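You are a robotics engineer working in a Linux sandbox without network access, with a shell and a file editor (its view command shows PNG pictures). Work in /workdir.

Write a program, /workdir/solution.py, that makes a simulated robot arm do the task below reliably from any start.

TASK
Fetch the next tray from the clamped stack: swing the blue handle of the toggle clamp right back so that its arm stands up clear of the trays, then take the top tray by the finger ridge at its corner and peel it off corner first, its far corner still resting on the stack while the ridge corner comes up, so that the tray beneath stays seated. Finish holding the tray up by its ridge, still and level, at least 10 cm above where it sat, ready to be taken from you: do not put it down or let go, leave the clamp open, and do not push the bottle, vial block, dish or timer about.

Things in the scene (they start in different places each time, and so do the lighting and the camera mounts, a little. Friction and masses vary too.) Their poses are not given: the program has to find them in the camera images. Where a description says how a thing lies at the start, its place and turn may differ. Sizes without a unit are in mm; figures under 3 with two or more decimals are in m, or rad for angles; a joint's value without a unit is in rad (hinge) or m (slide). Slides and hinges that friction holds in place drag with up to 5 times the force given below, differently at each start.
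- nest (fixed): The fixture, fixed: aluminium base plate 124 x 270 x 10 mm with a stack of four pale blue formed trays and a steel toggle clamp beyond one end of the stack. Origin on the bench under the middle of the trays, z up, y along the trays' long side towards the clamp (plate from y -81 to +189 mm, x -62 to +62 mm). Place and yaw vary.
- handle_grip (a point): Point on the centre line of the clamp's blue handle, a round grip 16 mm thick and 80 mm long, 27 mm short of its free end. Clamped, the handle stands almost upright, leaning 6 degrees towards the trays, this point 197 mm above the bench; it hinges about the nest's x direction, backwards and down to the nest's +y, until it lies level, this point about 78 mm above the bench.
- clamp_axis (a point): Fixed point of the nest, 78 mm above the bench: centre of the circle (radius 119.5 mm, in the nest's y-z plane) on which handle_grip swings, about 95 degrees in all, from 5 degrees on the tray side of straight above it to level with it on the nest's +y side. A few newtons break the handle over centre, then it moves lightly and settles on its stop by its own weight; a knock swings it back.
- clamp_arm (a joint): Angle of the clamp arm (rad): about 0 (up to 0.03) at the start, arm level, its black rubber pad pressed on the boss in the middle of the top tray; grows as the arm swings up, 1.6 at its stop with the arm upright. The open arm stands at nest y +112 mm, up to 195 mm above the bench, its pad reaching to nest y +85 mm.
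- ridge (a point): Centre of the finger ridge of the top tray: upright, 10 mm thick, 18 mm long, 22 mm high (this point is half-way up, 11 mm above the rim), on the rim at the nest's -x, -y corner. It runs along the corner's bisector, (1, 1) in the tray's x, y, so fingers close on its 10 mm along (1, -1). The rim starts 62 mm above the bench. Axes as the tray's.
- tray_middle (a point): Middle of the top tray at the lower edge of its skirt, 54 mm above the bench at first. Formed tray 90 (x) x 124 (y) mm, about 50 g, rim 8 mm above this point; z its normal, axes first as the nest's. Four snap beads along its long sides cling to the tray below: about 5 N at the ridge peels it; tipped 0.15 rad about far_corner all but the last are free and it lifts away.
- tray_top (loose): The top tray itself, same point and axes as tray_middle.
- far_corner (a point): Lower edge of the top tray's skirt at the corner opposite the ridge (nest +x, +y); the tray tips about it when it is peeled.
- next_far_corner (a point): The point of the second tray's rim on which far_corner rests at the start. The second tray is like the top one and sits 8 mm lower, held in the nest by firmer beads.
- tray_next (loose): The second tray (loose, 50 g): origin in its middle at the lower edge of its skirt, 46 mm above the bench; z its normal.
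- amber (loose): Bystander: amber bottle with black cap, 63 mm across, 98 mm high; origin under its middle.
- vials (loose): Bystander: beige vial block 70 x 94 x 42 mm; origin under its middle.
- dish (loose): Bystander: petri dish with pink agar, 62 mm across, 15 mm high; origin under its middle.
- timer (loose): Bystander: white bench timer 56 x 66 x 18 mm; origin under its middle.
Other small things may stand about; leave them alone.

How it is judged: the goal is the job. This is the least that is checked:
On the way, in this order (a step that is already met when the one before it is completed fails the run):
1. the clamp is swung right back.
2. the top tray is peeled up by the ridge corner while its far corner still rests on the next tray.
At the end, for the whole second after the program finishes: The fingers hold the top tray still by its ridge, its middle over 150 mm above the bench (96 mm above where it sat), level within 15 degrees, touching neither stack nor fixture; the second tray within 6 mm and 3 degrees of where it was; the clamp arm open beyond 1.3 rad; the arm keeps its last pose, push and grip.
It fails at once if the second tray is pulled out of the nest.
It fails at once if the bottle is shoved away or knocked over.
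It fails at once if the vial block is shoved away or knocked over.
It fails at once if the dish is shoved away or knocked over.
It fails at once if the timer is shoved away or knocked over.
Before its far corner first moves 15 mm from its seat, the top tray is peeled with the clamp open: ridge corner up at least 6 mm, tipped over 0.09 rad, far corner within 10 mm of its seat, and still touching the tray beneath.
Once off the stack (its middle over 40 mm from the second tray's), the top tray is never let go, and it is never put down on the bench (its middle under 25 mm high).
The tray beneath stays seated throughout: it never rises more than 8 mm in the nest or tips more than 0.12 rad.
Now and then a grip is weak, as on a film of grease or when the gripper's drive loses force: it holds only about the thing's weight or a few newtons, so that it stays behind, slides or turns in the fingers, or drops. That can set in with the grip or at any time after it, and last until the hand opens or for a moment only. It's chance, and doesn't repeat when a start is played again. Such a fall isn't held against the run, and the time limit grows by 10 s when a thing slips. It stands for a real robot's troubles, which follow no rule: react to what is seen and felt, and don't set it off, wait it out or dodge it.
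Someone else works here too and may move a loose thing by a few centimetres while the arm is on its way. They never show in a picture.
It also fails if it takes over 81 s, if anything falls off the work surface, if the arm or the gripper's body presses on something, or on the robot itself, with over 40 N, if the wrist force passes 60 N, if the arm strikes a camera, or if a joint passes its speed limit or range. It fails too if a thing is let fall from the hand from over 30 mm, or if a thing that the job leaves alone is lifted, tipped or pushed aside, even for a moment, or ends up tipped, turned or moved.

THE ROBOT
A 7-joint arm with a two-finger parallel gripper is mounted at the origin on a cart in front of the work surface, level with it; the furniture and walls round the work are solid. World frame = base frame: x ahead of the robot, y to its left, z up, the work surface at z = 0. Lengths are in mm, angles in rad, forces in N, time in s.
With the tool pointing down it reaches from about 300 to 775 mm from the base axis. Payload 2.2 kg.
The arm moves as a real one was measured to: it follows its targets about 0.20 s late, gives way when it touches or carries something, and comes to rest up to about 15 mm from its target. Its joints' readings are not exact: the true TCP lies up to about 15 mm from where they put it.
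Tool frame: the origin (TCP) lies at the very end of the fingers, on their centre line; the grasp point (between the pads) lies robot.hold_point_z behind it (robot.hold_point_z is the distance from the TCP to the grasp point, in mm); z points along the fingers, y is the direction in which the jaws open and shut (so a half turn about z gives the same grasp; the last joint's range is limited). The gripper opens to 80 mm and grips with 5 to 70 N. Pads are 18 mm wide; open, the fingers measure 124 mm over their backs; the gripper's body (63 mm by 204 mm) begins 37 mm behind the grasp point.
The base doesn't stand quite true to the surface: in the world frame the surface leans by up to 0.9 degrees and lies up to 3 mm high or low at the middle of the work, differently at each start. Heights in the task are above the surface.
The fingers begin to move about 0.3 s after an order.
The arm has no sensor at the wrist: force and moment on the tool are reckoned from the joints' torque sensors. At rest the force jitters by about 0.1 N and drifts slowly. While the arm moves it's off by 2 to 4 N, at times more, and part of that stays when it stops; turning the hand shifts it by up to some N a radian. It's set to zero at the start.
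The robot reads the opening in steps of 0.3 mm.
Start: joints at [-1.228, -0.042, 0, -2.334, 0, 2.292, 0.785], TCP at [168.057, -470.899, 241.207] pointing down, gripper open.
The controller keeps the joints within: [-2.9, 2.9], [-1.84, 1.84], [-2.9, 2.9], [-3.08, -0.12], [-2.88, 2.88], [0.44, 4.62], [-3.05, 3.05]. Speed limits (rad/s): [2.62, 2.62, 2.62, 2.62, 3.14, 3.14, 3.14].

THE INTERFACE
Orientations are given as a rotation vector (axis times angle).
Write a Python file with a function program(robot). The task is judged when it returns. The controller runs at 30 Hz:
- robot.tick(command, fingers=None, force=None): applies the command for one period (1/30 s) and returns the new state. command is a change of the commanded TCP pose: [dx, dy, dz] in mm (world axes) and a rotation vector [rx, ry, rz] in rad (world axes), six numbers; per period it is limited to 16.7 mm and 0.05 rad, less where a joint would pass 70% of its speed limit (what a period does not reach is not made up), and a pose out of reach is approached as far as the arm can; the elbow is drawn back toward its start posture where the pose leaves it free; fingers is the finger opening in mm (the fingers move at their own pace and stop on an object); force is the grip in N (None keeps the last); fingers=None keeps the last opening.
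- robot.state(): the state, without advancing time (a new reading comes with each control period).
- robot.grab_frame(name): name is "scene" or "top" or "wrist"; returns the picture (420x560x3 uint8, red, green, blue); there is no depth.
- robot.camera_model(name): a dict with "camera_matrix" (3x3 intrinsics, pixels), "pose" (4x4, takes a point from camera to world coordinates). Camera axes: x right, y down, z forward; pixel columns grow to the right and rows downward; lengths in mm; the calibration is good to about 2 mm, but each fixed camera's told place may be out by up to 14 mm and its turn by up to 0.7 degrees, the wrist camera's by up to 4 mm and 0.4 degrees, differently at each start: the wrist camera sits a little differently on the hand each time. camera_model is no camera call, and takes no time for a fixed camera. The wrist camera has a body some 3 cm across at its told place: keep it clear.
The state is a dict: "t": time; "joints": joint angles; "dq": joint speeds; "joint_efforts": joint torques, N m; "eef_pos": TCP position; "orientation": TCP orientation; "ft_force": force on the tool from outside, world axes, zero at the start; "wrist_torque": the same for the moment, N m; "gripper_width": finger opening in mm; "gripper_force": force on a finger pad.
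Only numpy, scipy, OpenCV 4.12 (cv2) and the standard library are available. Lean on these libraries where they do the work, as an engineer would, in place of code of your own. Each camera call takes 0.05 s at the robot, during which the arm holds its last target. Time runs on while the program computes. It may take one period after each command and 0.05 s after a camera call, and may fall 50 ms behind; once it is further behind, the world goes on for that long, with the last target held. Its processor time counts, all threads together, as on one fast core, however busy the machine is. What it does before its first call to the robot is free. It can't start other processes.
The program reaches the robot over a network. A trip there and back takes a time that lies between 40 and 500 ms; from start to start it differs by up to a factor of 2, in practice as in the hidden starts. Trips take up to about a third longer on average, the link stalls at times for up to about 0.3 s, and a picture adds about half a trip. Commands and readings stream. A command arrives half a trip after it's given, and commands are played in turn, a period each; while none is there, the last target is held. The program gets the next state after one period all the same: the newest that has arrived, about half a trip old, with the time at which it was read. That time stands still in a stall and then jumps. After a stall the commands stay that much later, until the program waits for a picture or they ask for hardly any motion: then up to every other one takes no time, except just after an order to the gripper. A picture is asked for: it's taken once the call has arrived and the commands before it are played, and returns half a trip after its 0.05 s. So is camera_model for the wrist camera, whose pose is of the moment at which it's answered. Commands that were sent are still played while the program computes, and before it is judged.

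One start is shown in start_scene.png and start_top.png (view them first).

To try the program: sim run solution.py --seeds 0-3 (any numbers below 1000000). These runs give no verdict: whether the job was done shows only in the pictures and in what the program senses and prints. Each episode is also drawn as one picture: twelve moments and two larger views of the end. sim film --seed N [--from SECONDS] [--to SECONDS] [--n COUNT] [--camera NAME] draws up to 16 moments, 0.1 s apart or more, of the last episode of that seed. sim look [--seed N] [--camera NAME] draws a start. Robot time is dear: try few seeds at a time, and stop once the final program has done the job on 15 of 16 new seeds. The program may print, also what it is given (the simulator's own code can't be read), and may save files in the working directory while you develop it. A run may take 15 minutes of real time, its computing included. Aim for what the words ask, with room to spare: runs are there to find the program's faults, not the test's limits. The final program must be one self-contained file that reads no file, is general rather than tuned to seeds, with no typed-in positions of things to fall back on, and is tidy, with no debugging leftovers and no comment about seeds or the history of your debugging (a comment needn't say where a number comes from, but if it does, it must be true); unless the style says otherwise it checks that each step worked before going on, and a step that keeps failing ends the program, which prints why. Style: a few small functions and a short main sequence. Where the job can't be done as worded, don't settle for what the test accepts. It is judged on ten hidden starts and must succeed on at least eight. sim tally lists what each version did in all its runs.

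View /workdir/start_scene.png

View /workdir/start_top.png

```bash
cd /workdir; ls -la; sim --help; sim run --help; sim film --help; sim look --help; nproc; python3 -V
```

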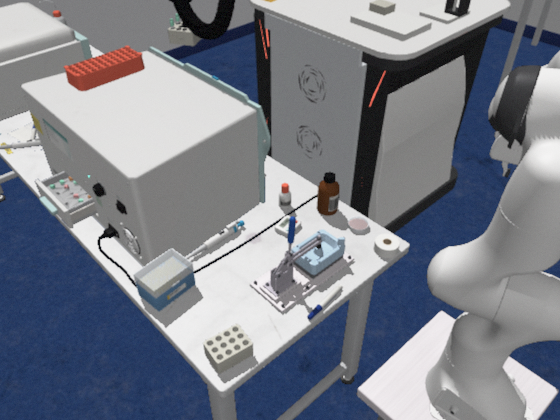

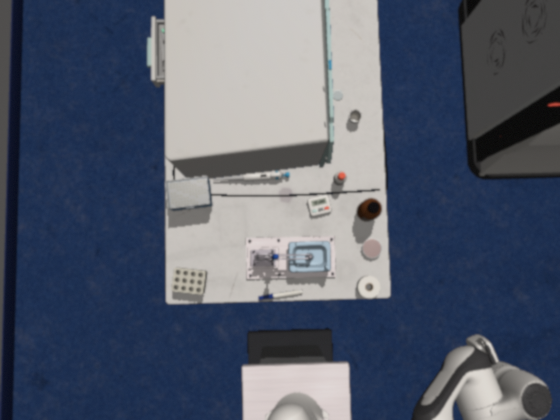

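```text
total 616
drwxr-xr-x  3 agent agent   4096 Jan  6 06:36 .
drwxr-xr-x 23 root  root    4096 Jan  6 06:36 ..
drwxr-xr-x  2 agent agent   4096 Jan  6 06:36 pics
-rw-r--r--  1 agent agent 374585 Jan  1  1970 start_scene.png
-rw-r--r--  1 agent agent 241526 Jan  1  1970 start_top.png
usage: sim [-h] {run,look,film,tally} ...

positional arguments:
  {run,look,film,tally}

options:
  -h, --help            show this help message and exit
usage: sim run [-h] [--seeds SEEDS] [--film] program

positional arguments:
  program

options:
  -h, --help     show this help message and exit
  --seeds SEEDS
  --film
usage: sim film [-h] [--seed SEED] [--from START] [--to STOP] [--n N]
                [--camera CAMERA]

options:
  -h, --help       show this help message and exit
  --seed SEED
  --from START
  --to STOP
  --n N
  --camera CAMERA
usage: sim look [-h] [--seed SEED] [--camera CAMERA]

options:
  -h, --help       show this help message and exit
  --seed SEED
  --camera CAMERA
4
Python 3.13.15
```

```bash
cd /workdir; for s in 0 1 2 3 4 5; do sim look --seed $s; done; sim look --seed 0 --camera wrist; ls pics; sim tally; python3 -c "import cv2,scipy,numpy;print(cv2.__version__,scipy.__version__,numpy.__version__)"; pip list 2>/dev/null
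```

```text
picture: /workdir/pics/look_1.png
picture: /workdir/pics/look_2.png
picture: /workdir/pics/look_3.png
picture: /workdir/pics/look_4.png
picture: /workdir/pics/look_5.png
picture: /workdir/pics/look_6.png
picture: /workdir/pics/look_7.png
look_1.png
look_2.png
look_3.png
look_4.png
look_5.png
look_6.png
look_7.png
no runs yet
4.12.0 1.16.1 2.3.5
```

View /workdir/pics/look_1.png

View /workdir/pics/look_2.png

View /workdir/pics/look_7.png

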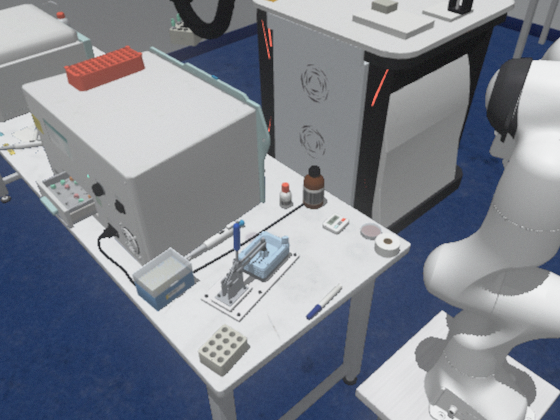

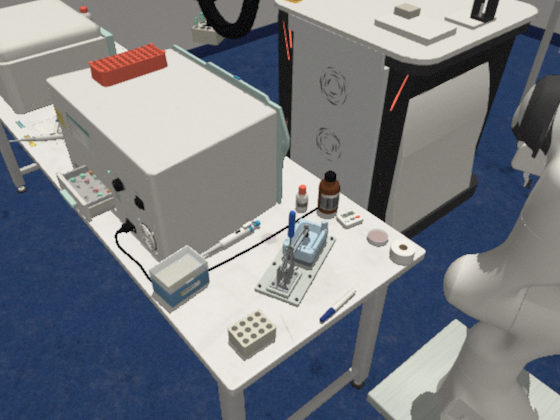

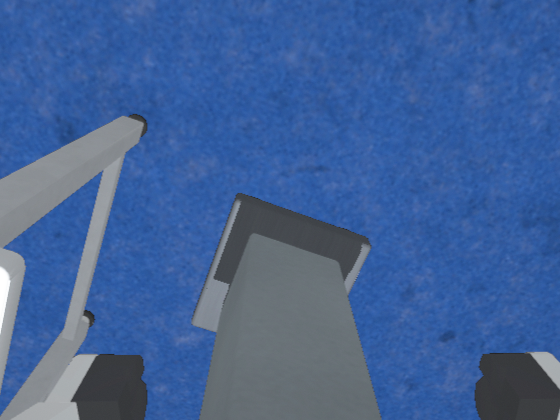

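```bash
cd /workdir; for s in 0 1 2 3 4 5 6 7 8 9 10 11; do sim look --seed $s --camera top; done; python3 -c "
import cv2,numpy as np
ims=[cv2.resize(cv2.imread(f'pics/look_{i}.png')[130:330,150:410],None,fx=2,fy=2,interpolation=cv2.INTER_CUBIC) for i in range(8,20)]
cv2.imwrite('m.png',np.vstack([np.hstack(ims[i*3:i*3+3]) for i in range(4)]))
"
```

View /workdir/m.png

```text
picture: /workdir/pics/look_8.png
picture: /workdir/pics/look_9.png
picture: /workdir/pics/look_10.png
picture: /workdir/pics/look_11.png
picture: /workdir/pics/look_12.png
picture: /workdir/pics/look_13.png
picture: /workdir/pics/look_14.png
picture: /workdir/pics/look_15.png
picture: /workdir/pics/look_16.png
picture: /workdir/pics/look_17.png
picture: /workdir/pics/look_18.png
picture: /workdir/pics/look_19.png
```

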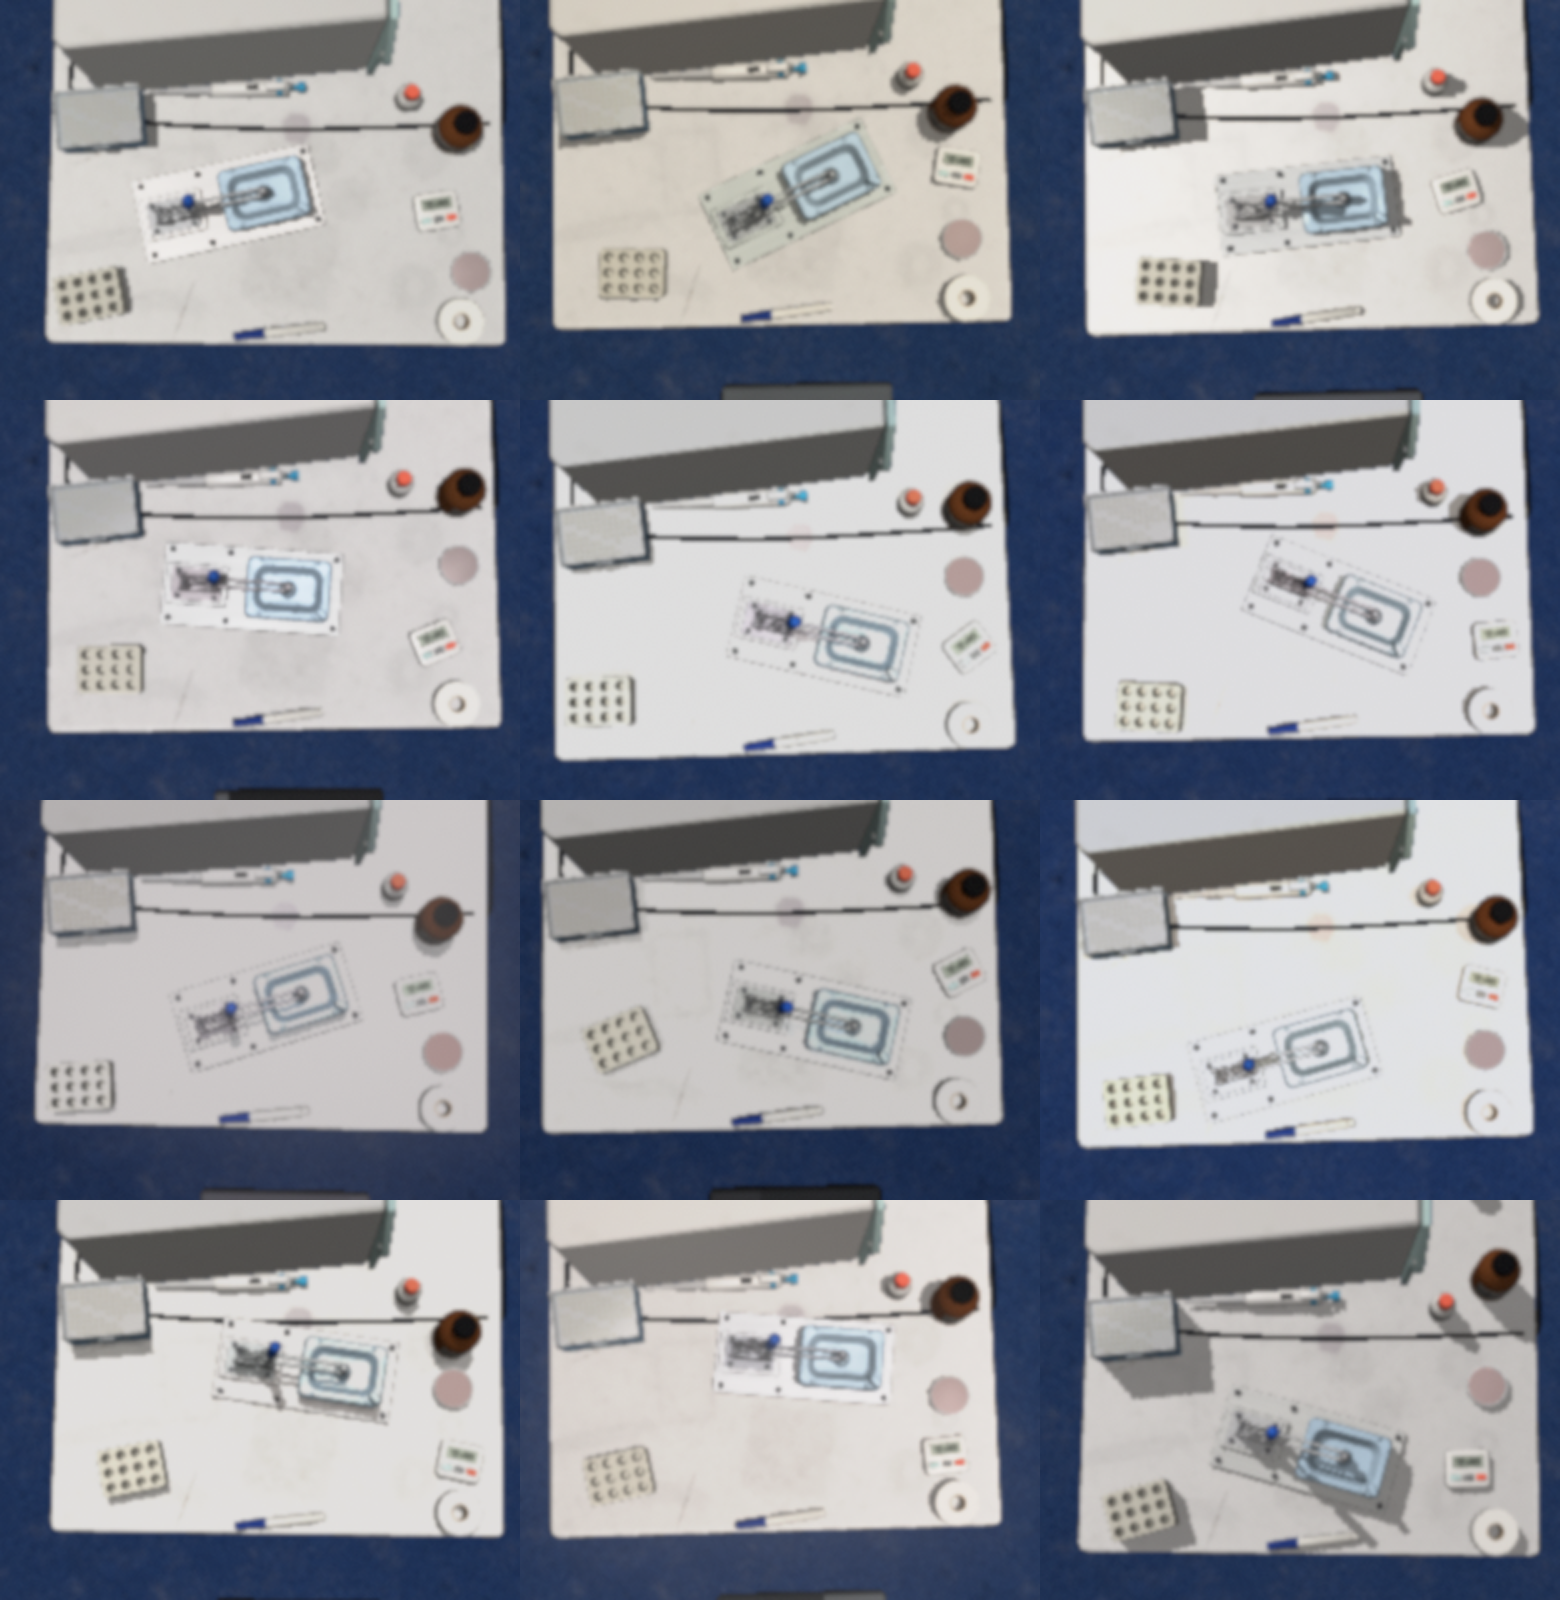

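```bash
cd /workdir; mkdir -p d; cat > probe0.py <<'E'
import numpy as np, cv2, pickle
from scipy.spatial.transform import Rotation as R
def program(robot):
    np.set_printoptions(precision=3,suppress=True,linewidth=150)
    s=robot.state(); print(s, robot.hold_point_z, [a for a in dir(robot) if not a.startswith('_')])
    for n in ('scene','top','wrist'):
        m=robot.camera_model(n); print(n,m, robot.state()['t'])
    T=np.eye(4);T[:3,:3]=R.from_rotvec(s['orientation']).as_matrix();T[:3,3]=s['eef_pos']
    print(T); print(np.linalg.inv(T)@np.array(m['pose']))
    for i in range(5): print(robot.tick([0]*6)['t'])
E
sim run probe0.py --seeds 0
```

```text
seed 0: ran (1.73 s)
  peaks (forces smoothed over 0.04 s; joint_speed as a share of its limit): {'wrist_N': 0.05, 'joint_speed': 0.0}
  printed:
    {'t': 0.0, 'joints': array([-1.228, -0.042,  0.   , -2.335, -0.   ,  2.292,  0.785]), 'dq': array([-0.002, -0.001, -0.002, -0.   ,  0.001,  0.002,  0.   ]), 'joint_efforts': array([ -0.096, -26.692,  -0.092,  20.887,   0.469,   2.31 ,   0.049]), 'eef_pos': array([ 167.923, -470.501,  240.772]), 'orientation': array([-2.567,  1.81 ,  0.001]), 'ft_force': array([0., 0., 0.]), 'wrist_torque': array([-0.003, -0.002, -0.005]), 'gripper_force': 0.0, 'gripper_width': 80.372} 8.8 ['MotionError', 'camera_model', 'grab_frame', 'hold_point_z', 'state', 'tick']
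    scene {'camera_matrix': array([[518.726,   0.   , 270.948],
           [  0.   , 518.726, 217.91 ],
           [  0.   ,   0.   ,   1.   ]]), 'pose': array([[  -0.671,   -0.485,    0.561, -191.462],
           [  -0.741,    0.467,   -0.482,  662.763],
           [  -0.028,   -0.74 ,   -0.672, 1034.508],
           [   0.   ,    0.   ,    0.   ,    1.   ]])} 0.0
    top {'camera_matrix': array([[526.509,   0.   , 286.651],
           [  0.   , 526.509, 209.274],
           [  0.   ,   0.   ,   1.   ]]), 'pose': array([[  -0.003,   -0.994,    0.106,  451.529],
           [  -1.   ,    0.004,    0.007,   38.366],
           [  -0.007,   -0.106,   -0.994, 1586.384],
           [   0.   ,    0.   ,    0.   ,    1.   ]])} 0.0
    wrist {'camera_matrix': array([[461.625,   0.   , 275.989],
           [  0.   , 461.625, 208.371],
           [  0.   ,   0.   ,   1.   ]]), 'pose': array([[  -0.942,   -0.316,   -0.115,  198.994],
           [  -0.337,    0.884,    0.324, -537.964],
           [  -0.001,    0.344,   -0.939,  332.264],
           [   0.   ,    0.   ,    0.   ,    1.   ]])} 0.0833
    [[   0.336   -0.942   -0.     167.923]
     [  -0.942   -0.336    0.001 -470.501]
     [  -0.001    0.      -1.     240.772]
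     [   0.       0.       0.       1.   ]]
    [[  0.001  -0.939  -0.343  73.876]
     [  1.      0.001  -0.     -6.589]
     [  0.001  -0.343   0.939 -91.577]
     [  0.      0.      0.      1.   ]]
    0.1083
    0.1417
    0.175
    0.2
    0.2333
seed 0 drawn, picture: /workdir/pics/film_1_0.png
1 run
```

```bash
cd /workdir; mkdir -p tops; for s in $(seq 0 39); do f=$(sim look --seed $s --camera top | awk '{print $2}'); mv $f tops/top_$s.png;  f=$(sim look --seed $s --camera scene | awk '{print $2}'); mv $f tops/scene_$s.png; done; python3 -c "
import cv2,numpy as np
ims=[cv2.resize(cv2.imread(f'tops/top_{i}.png')[150:320,160:410],None,fx=1.5,fy=1.5,interpolation=cv2.INTER_CUBIC) for i in range(12,40)]
cv2.imwrite('m.png',np.vstack([np.hstack(ims[i*4:i*4+4]) for i in range(7)]))
"
```

View /workdir/m.png

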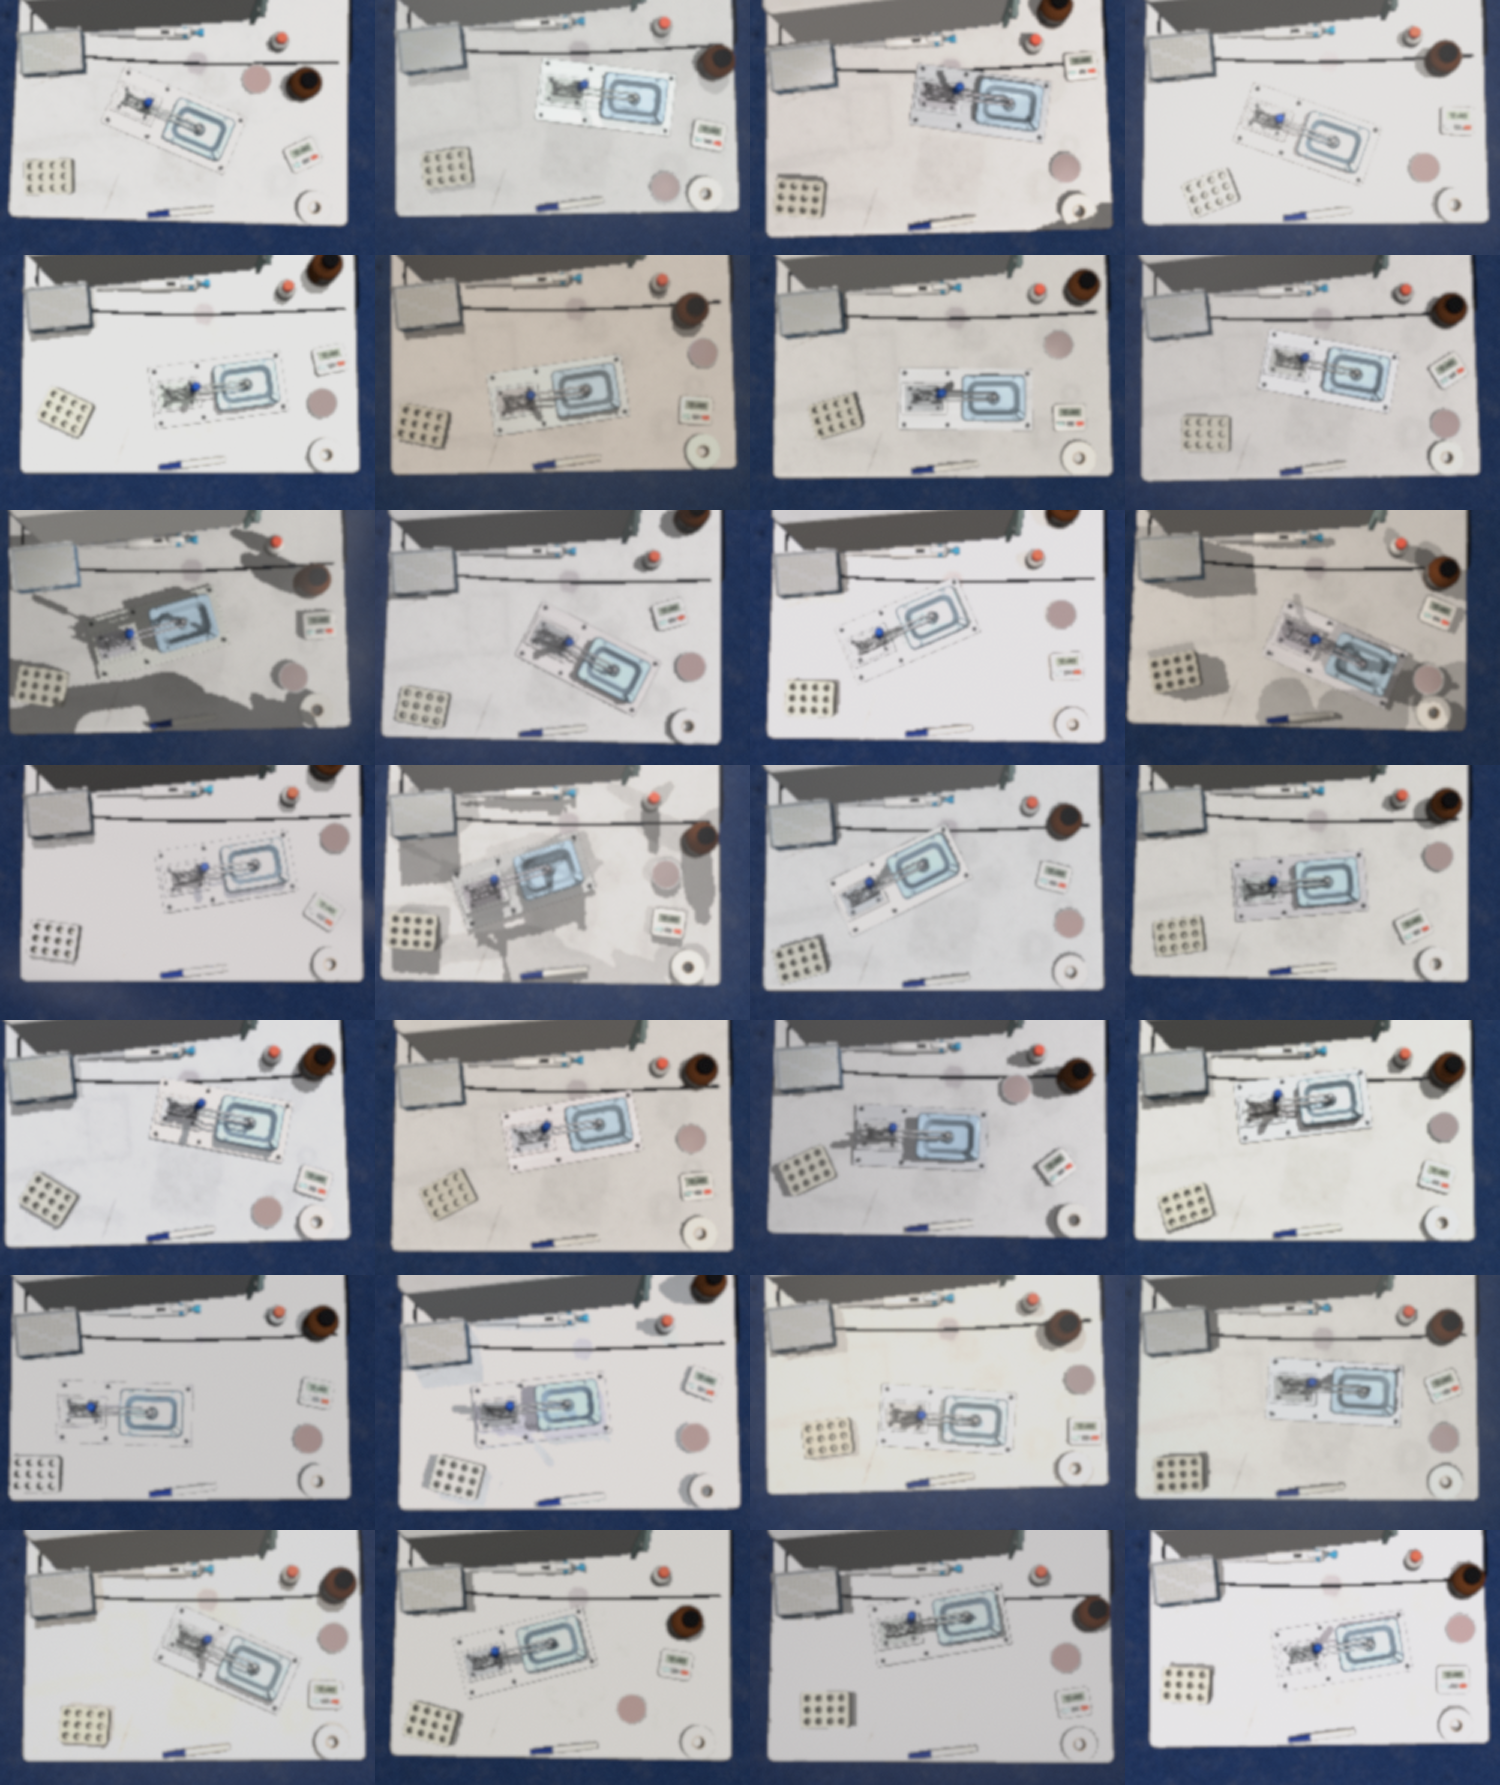

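```bash
cd /workdir; cat > plib.py <<'E'
import numpy as np, cv2, pickle
from scipy.spatial.transform import Rotation as R
np.set_printoptions(precision=3,suppress=True,linewidth=150)
def down(yaw): return R.from_euler('z',yaw)*R.from_euler('x',np.pi)
class Arm:
    def __init__(s,robot):
        s.r=robot; st=robot.state(); s.p=np.array(st['eef_pos']); s.R=R.from_rotvec(st['orientation']); s.log=[]; s.shots=[]
    def step(s,p,Rn,**k):
        st=s.r.tick(np.r_[p-s.p,(Rn*s.R.inv()).as_rotvec()],**k); s.p=np.array(p); s.R=Rn
        s.log.append((st,s.p.copy(),s.R.as_rotvec())); return st
    def move(s,p,Rn,v=250,w=0.8,**k):
        p0,R0=s.p.copy(),s.R; p=np.array(p,float); rv=(Rn*R0.inv()).as_rotvec()
        n=int(30*max(0.4,1.5*np.linalg.norm(p-p0)/v,1.5*np.linalg.norm(rv)/w))
        for i in range(1,n+1):
            u=i/n;u=u*u*(3-2*u); s.step(p0+u*(p-p0),R.from_rotvec(u*rv)*R0,**k)
    def wait(s,t,**k):
        for i in range(int(t*30)): st=s.step(s.p,s.R,**k)
        return st
    def shot(s,name='wrist'):
        im=s.r.grab_frame(name); m=s.r.camera_model(name); st=s.wait(0.04)
        s.shots.append(dict(name=name,im=im,m=m,st=st,p=s.p.copy(),R=s.R.as_rotvec()))
        print(name,round(st['t'],2),'err',st['eef_pos']-s.p,(R.from_rotvec(st['orientation'])*s.R.inv()).as_rotvec(),'F',st['ft_force'],'q',st['joints'])
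    def save(s,f): pickle.dump((s.shots,s.log),open(f,'wb'))
E
cat plib.py > probe1.py; cat >> probe1.py <<'E'
def program(robot):
    a=Arm(robot); a.shot('top'); a.shot('scene'); a.shot()
    c=np.array([565,60,0.]); yaw=0.23; Rn=R.from_euler('z',yaw)
    N=lambda *p: c+Rn.apply(p)
    a.move([380,-300,340],down(-0.6))
    for p,y in [((0,50,330),0),((-20,50,270),0),((0,60,300),1.57),((0,120,270),1.57),((-30,-20,280),0.785),((-50,-70,200),0.785),((-45,-65,140),0.785),((-30,-70,200),-0.5),((-30,-70,280),-0.5)]:
        a.move(N(*p),down(yaw+y)); a.wait(0.7); a.shot()
    a.wait(1.5,fingers=30);a.shot(); a.wait(1.2,fingers=0);a.shot()
    a.save('d/p1.pkl')
E
sim run probe1.py --seeds 0; python3 -c "
import pickle,cv2,numpy as np
sh,log=pickle.load(open('d/p1.pkl','rb'))
ims=[s['im'][...,::-1] for s in sh[2:]]
cv2.imwrite('m.png',np.vstack([np.hstack(ims[i*3:i*3+3]) for i in range(4)]))
"
```

View /workdir/m.png

```text
seed 0: ran (30.92 s)
  peaks (forces smoothed over 0.04 s; joint_speed as a share of its limit): {'wrist_N': 1.73, 'joint_speed': 0.25}
  printed:
    top 0.22 err [-0.001 -0.02   0.015] [-0. -0.  0.] F [-0.03  -0.008 -0.005] q [-1.228 -0.042  0.    -2.335  0.     2.292  0.785]
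    scene 0.54 err [ 0.011 -0.01  -0.001] [-0. -0.  0.] F [-0.104 -0.055  0.004] q [-1.228 -0.042  0.    -2.335  0.     2.292  0.785]
    wrist 1.03 err [-0.029  0.009 -0.033] [ 0.  0. -0.] F [ 0.017 -0.1   -0.035] q [-1.228 -0.042  0.    -2.335  0.     2.292  0.785]
    wrist 6.58 err [-3.741 -0.734 -3.554] [ 0.012 -0.009  0.006] F [-7.987 -4.321 -0.899] q [-0.093  0.027  0.286 -2.02   0.003  2.057  0.741]
    wrist 8.18 err [-0.926 -0.142 -3.913] [0.01  0.019 0.003] F [-6.901 -4.523 -0.598] q [-0.003  0.054  0.194 -2.142  0.003  2.178  0.741]
    wrist 12.29 err [-3.468 -0.232 -3.266] [ 0.009 -0.01  -0.018] F [ -4.723 -12.475  -2.104] q [ 0.127  0.053  0.084 -2.065  0.003  2.13  -0.787]
    wrist 13.88 err [-2.398 -1.397 -1.456] [0.008 0.017 0.006] F [ -4.115 -12.43   -0.189] q [ 0.221  0.106  0.095 -2.068  0.003  2.159 -0.707]
    wrist 16.52 err [ 3.76  -1.071 -4.036] [-0.001  0.012  0.014] F [-6.714 -8.558 -0.868] q [ 0.122  0.044 -0.062 -2.127  0.003  2.159 -0.186]
    wrist 18.24 err [-1.696 -0.303 -3.117] [-0.006  0.015 -0.011] F [ -8.189 -10.737  -1.171] q [ 0.038  0.122 -0.074 -2.252  0.003  2.359 -0.257]
    wrist 19.91 err [-4.561 -1.265 -3.772] [-0.009  0.015  0.   ] F [-7.299 -8.77  -0.329] q [ 0.022  0.241 -0.047 -2.277  0.003  2.503 -0.257]
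    wrist 23.63 err [-0.07  -2.363 -7.63 ] [-0.011 -0.007  0.017] F [-6.128 -1.272 -1.102] q [ 0.059  0.176 -0.089 -2.198  0.008  2.38   1.004]
    wrist 25.48 err [ 0.01  -0.657 -6.687] [ 0.002 -0.007  0.013] F [-7.138 -0.958 -0.235] q [ 0.034  0.057 -0.064 -2.123  0.008  2.187  1.008]
    wrist 27.6 err [ 0.03  -0.496 -6.701] [ 0.004 -0.008  0.013] F [-7.107 -1.205 -0.193] q [ 0.013  0.057 -0.042 -2.123  0.008  2.187  1.008]
    wrist 29.48 err [ 0.018 -0.423 -6.717] [ 0.004 -0.007  0.013] F [-7.085 -1.212 -0.138] q [ 0.002  0.057 -0.032 -2.123  0.008  2.187  1.009]
seed 0 drawn, picture: /workdir/pics/film_2_0.png
1 run
```

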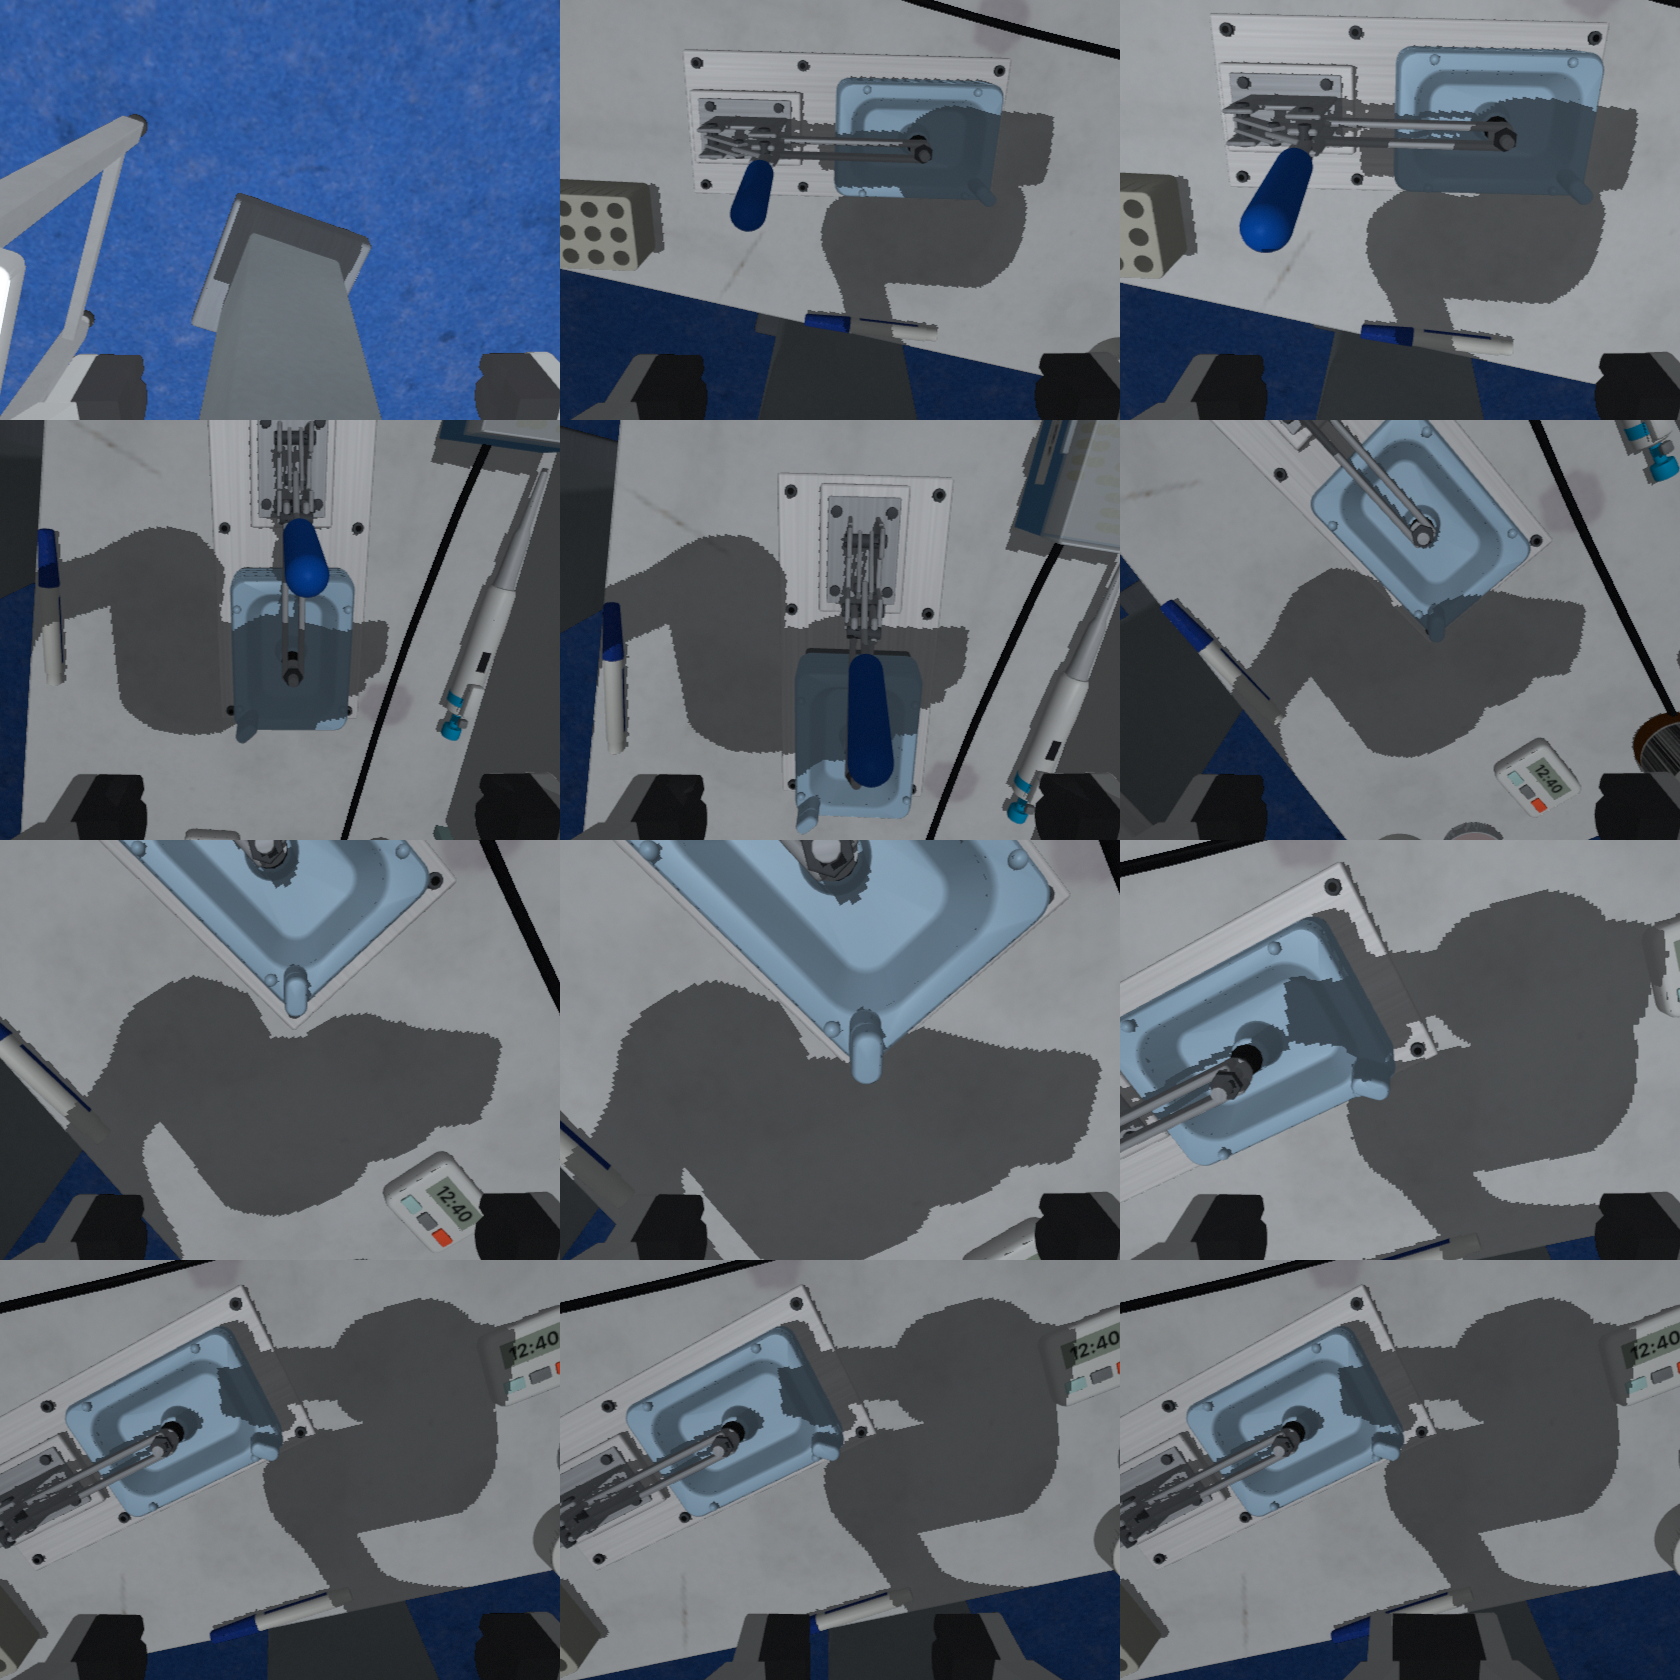

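```bash
cd /workdir; python3 -c "
import pickle,cv2,numpy as np
sh,log=pickle.load(open('d/p1.pkl','rb'))
def z(i,x0,y0,w,h,f): 
    im=sh[i]['im'][y0:y0+h,x0:x0+w,::-1].astype(float)
    return cv2.resize((255*(im/200).clip(0,1)**0.7).astype('u1'),None,fx=f,fy=f,interpolation=cv2.INTER_CUBIC)
cv2.imwrite('m.png',np.vstack([z(4,80,0,440,260,3),z(9,60,0,440,260,3)]))
cv2.imwrite('m2.png',np.vstack([z(10,0,20,440,320,3),z(13,120,320,440,100,3),z(14,120,320,440,100,3)]))
"
```

View /workdir/m.png

View /workdir/m2.png

```text
Traceback (most recent call last):
  File "<string>", line 8, in <module>
    cv2.imwrite('m2.png',np.vstack([z(10,0,20,440,320,3),z(13,120,320,440,100,3),z(14,120,320,440,100,3)]))
                                                                                 ~^^^^^^^^^^^^^^^^^^^^^^
  File "<string>", line 5, in z
    im=sh[i]['im'][y0:y0+h,x0:x0+w,::-1].astype(float)
       ~~^^^
IndexError: list index out of range
```

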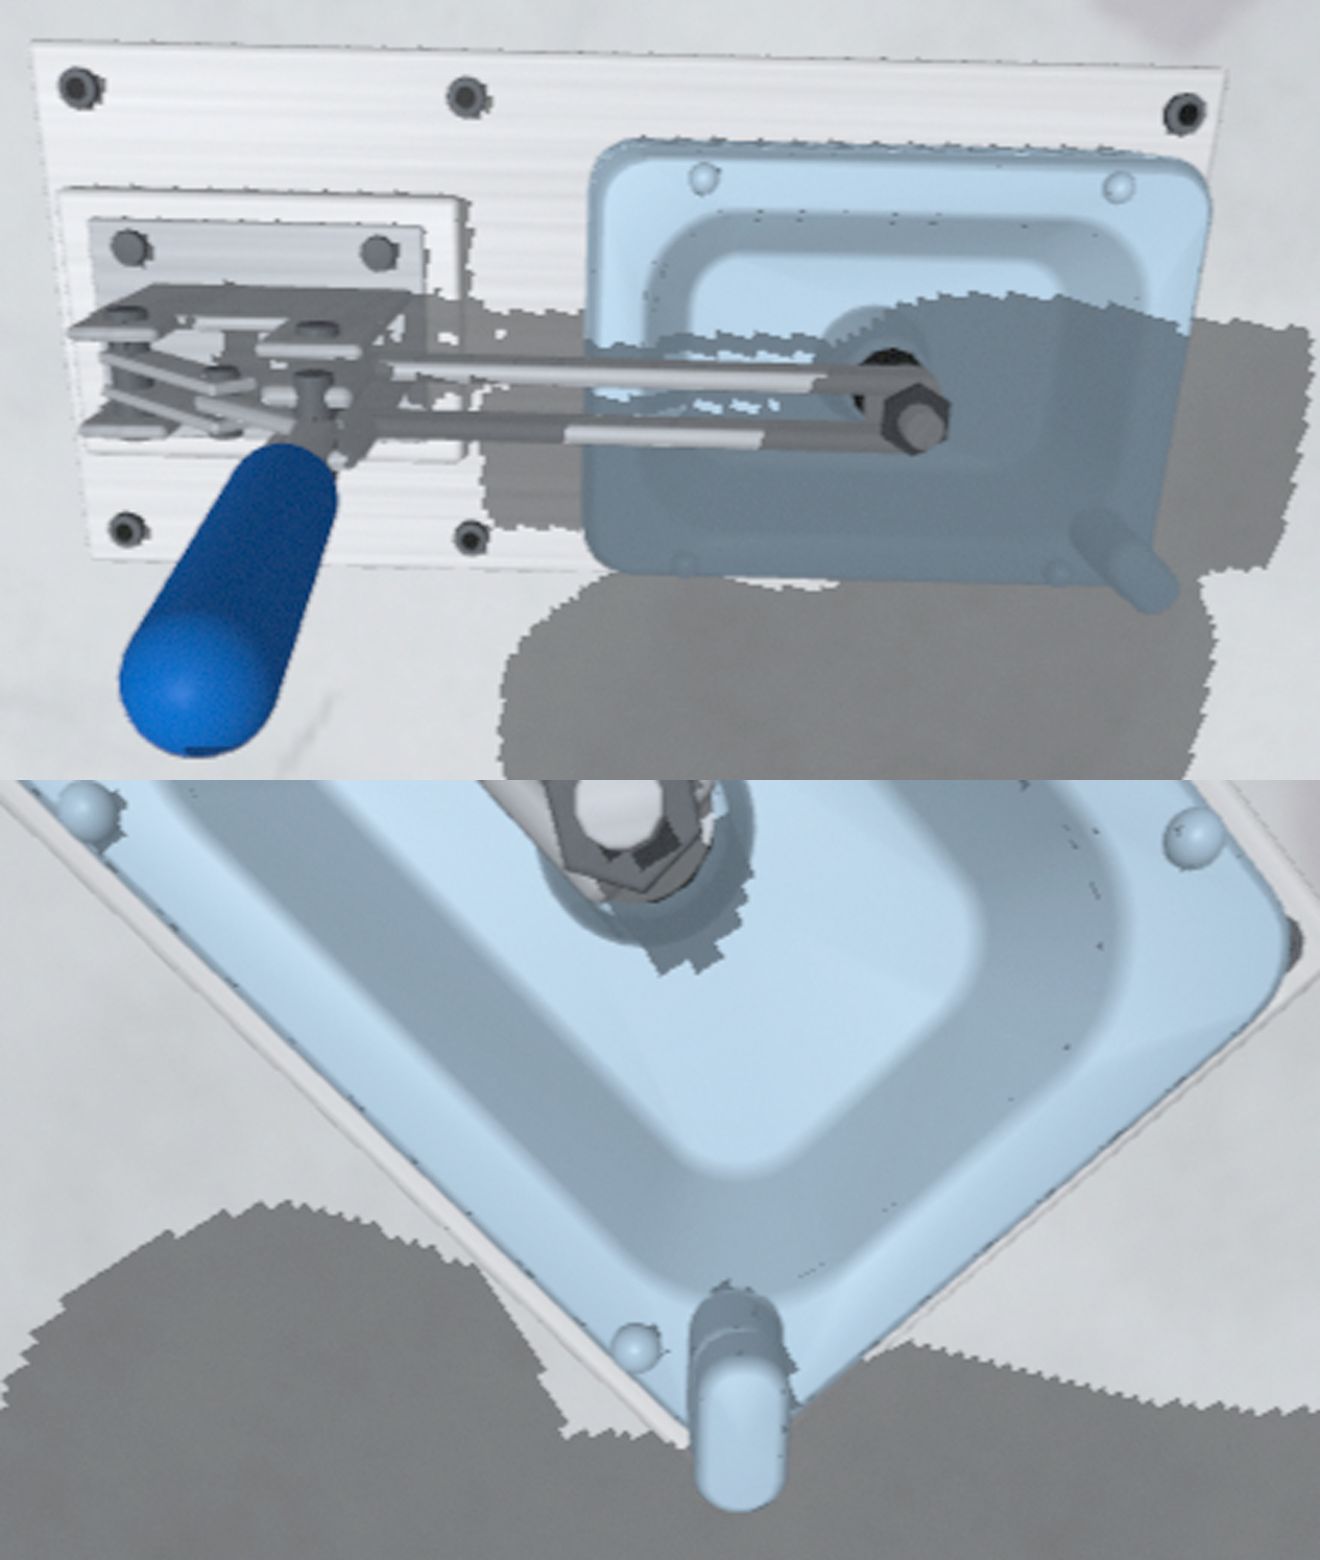

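```text
The path /workdir/m2.png does not exist. Please provide a valid path.
```

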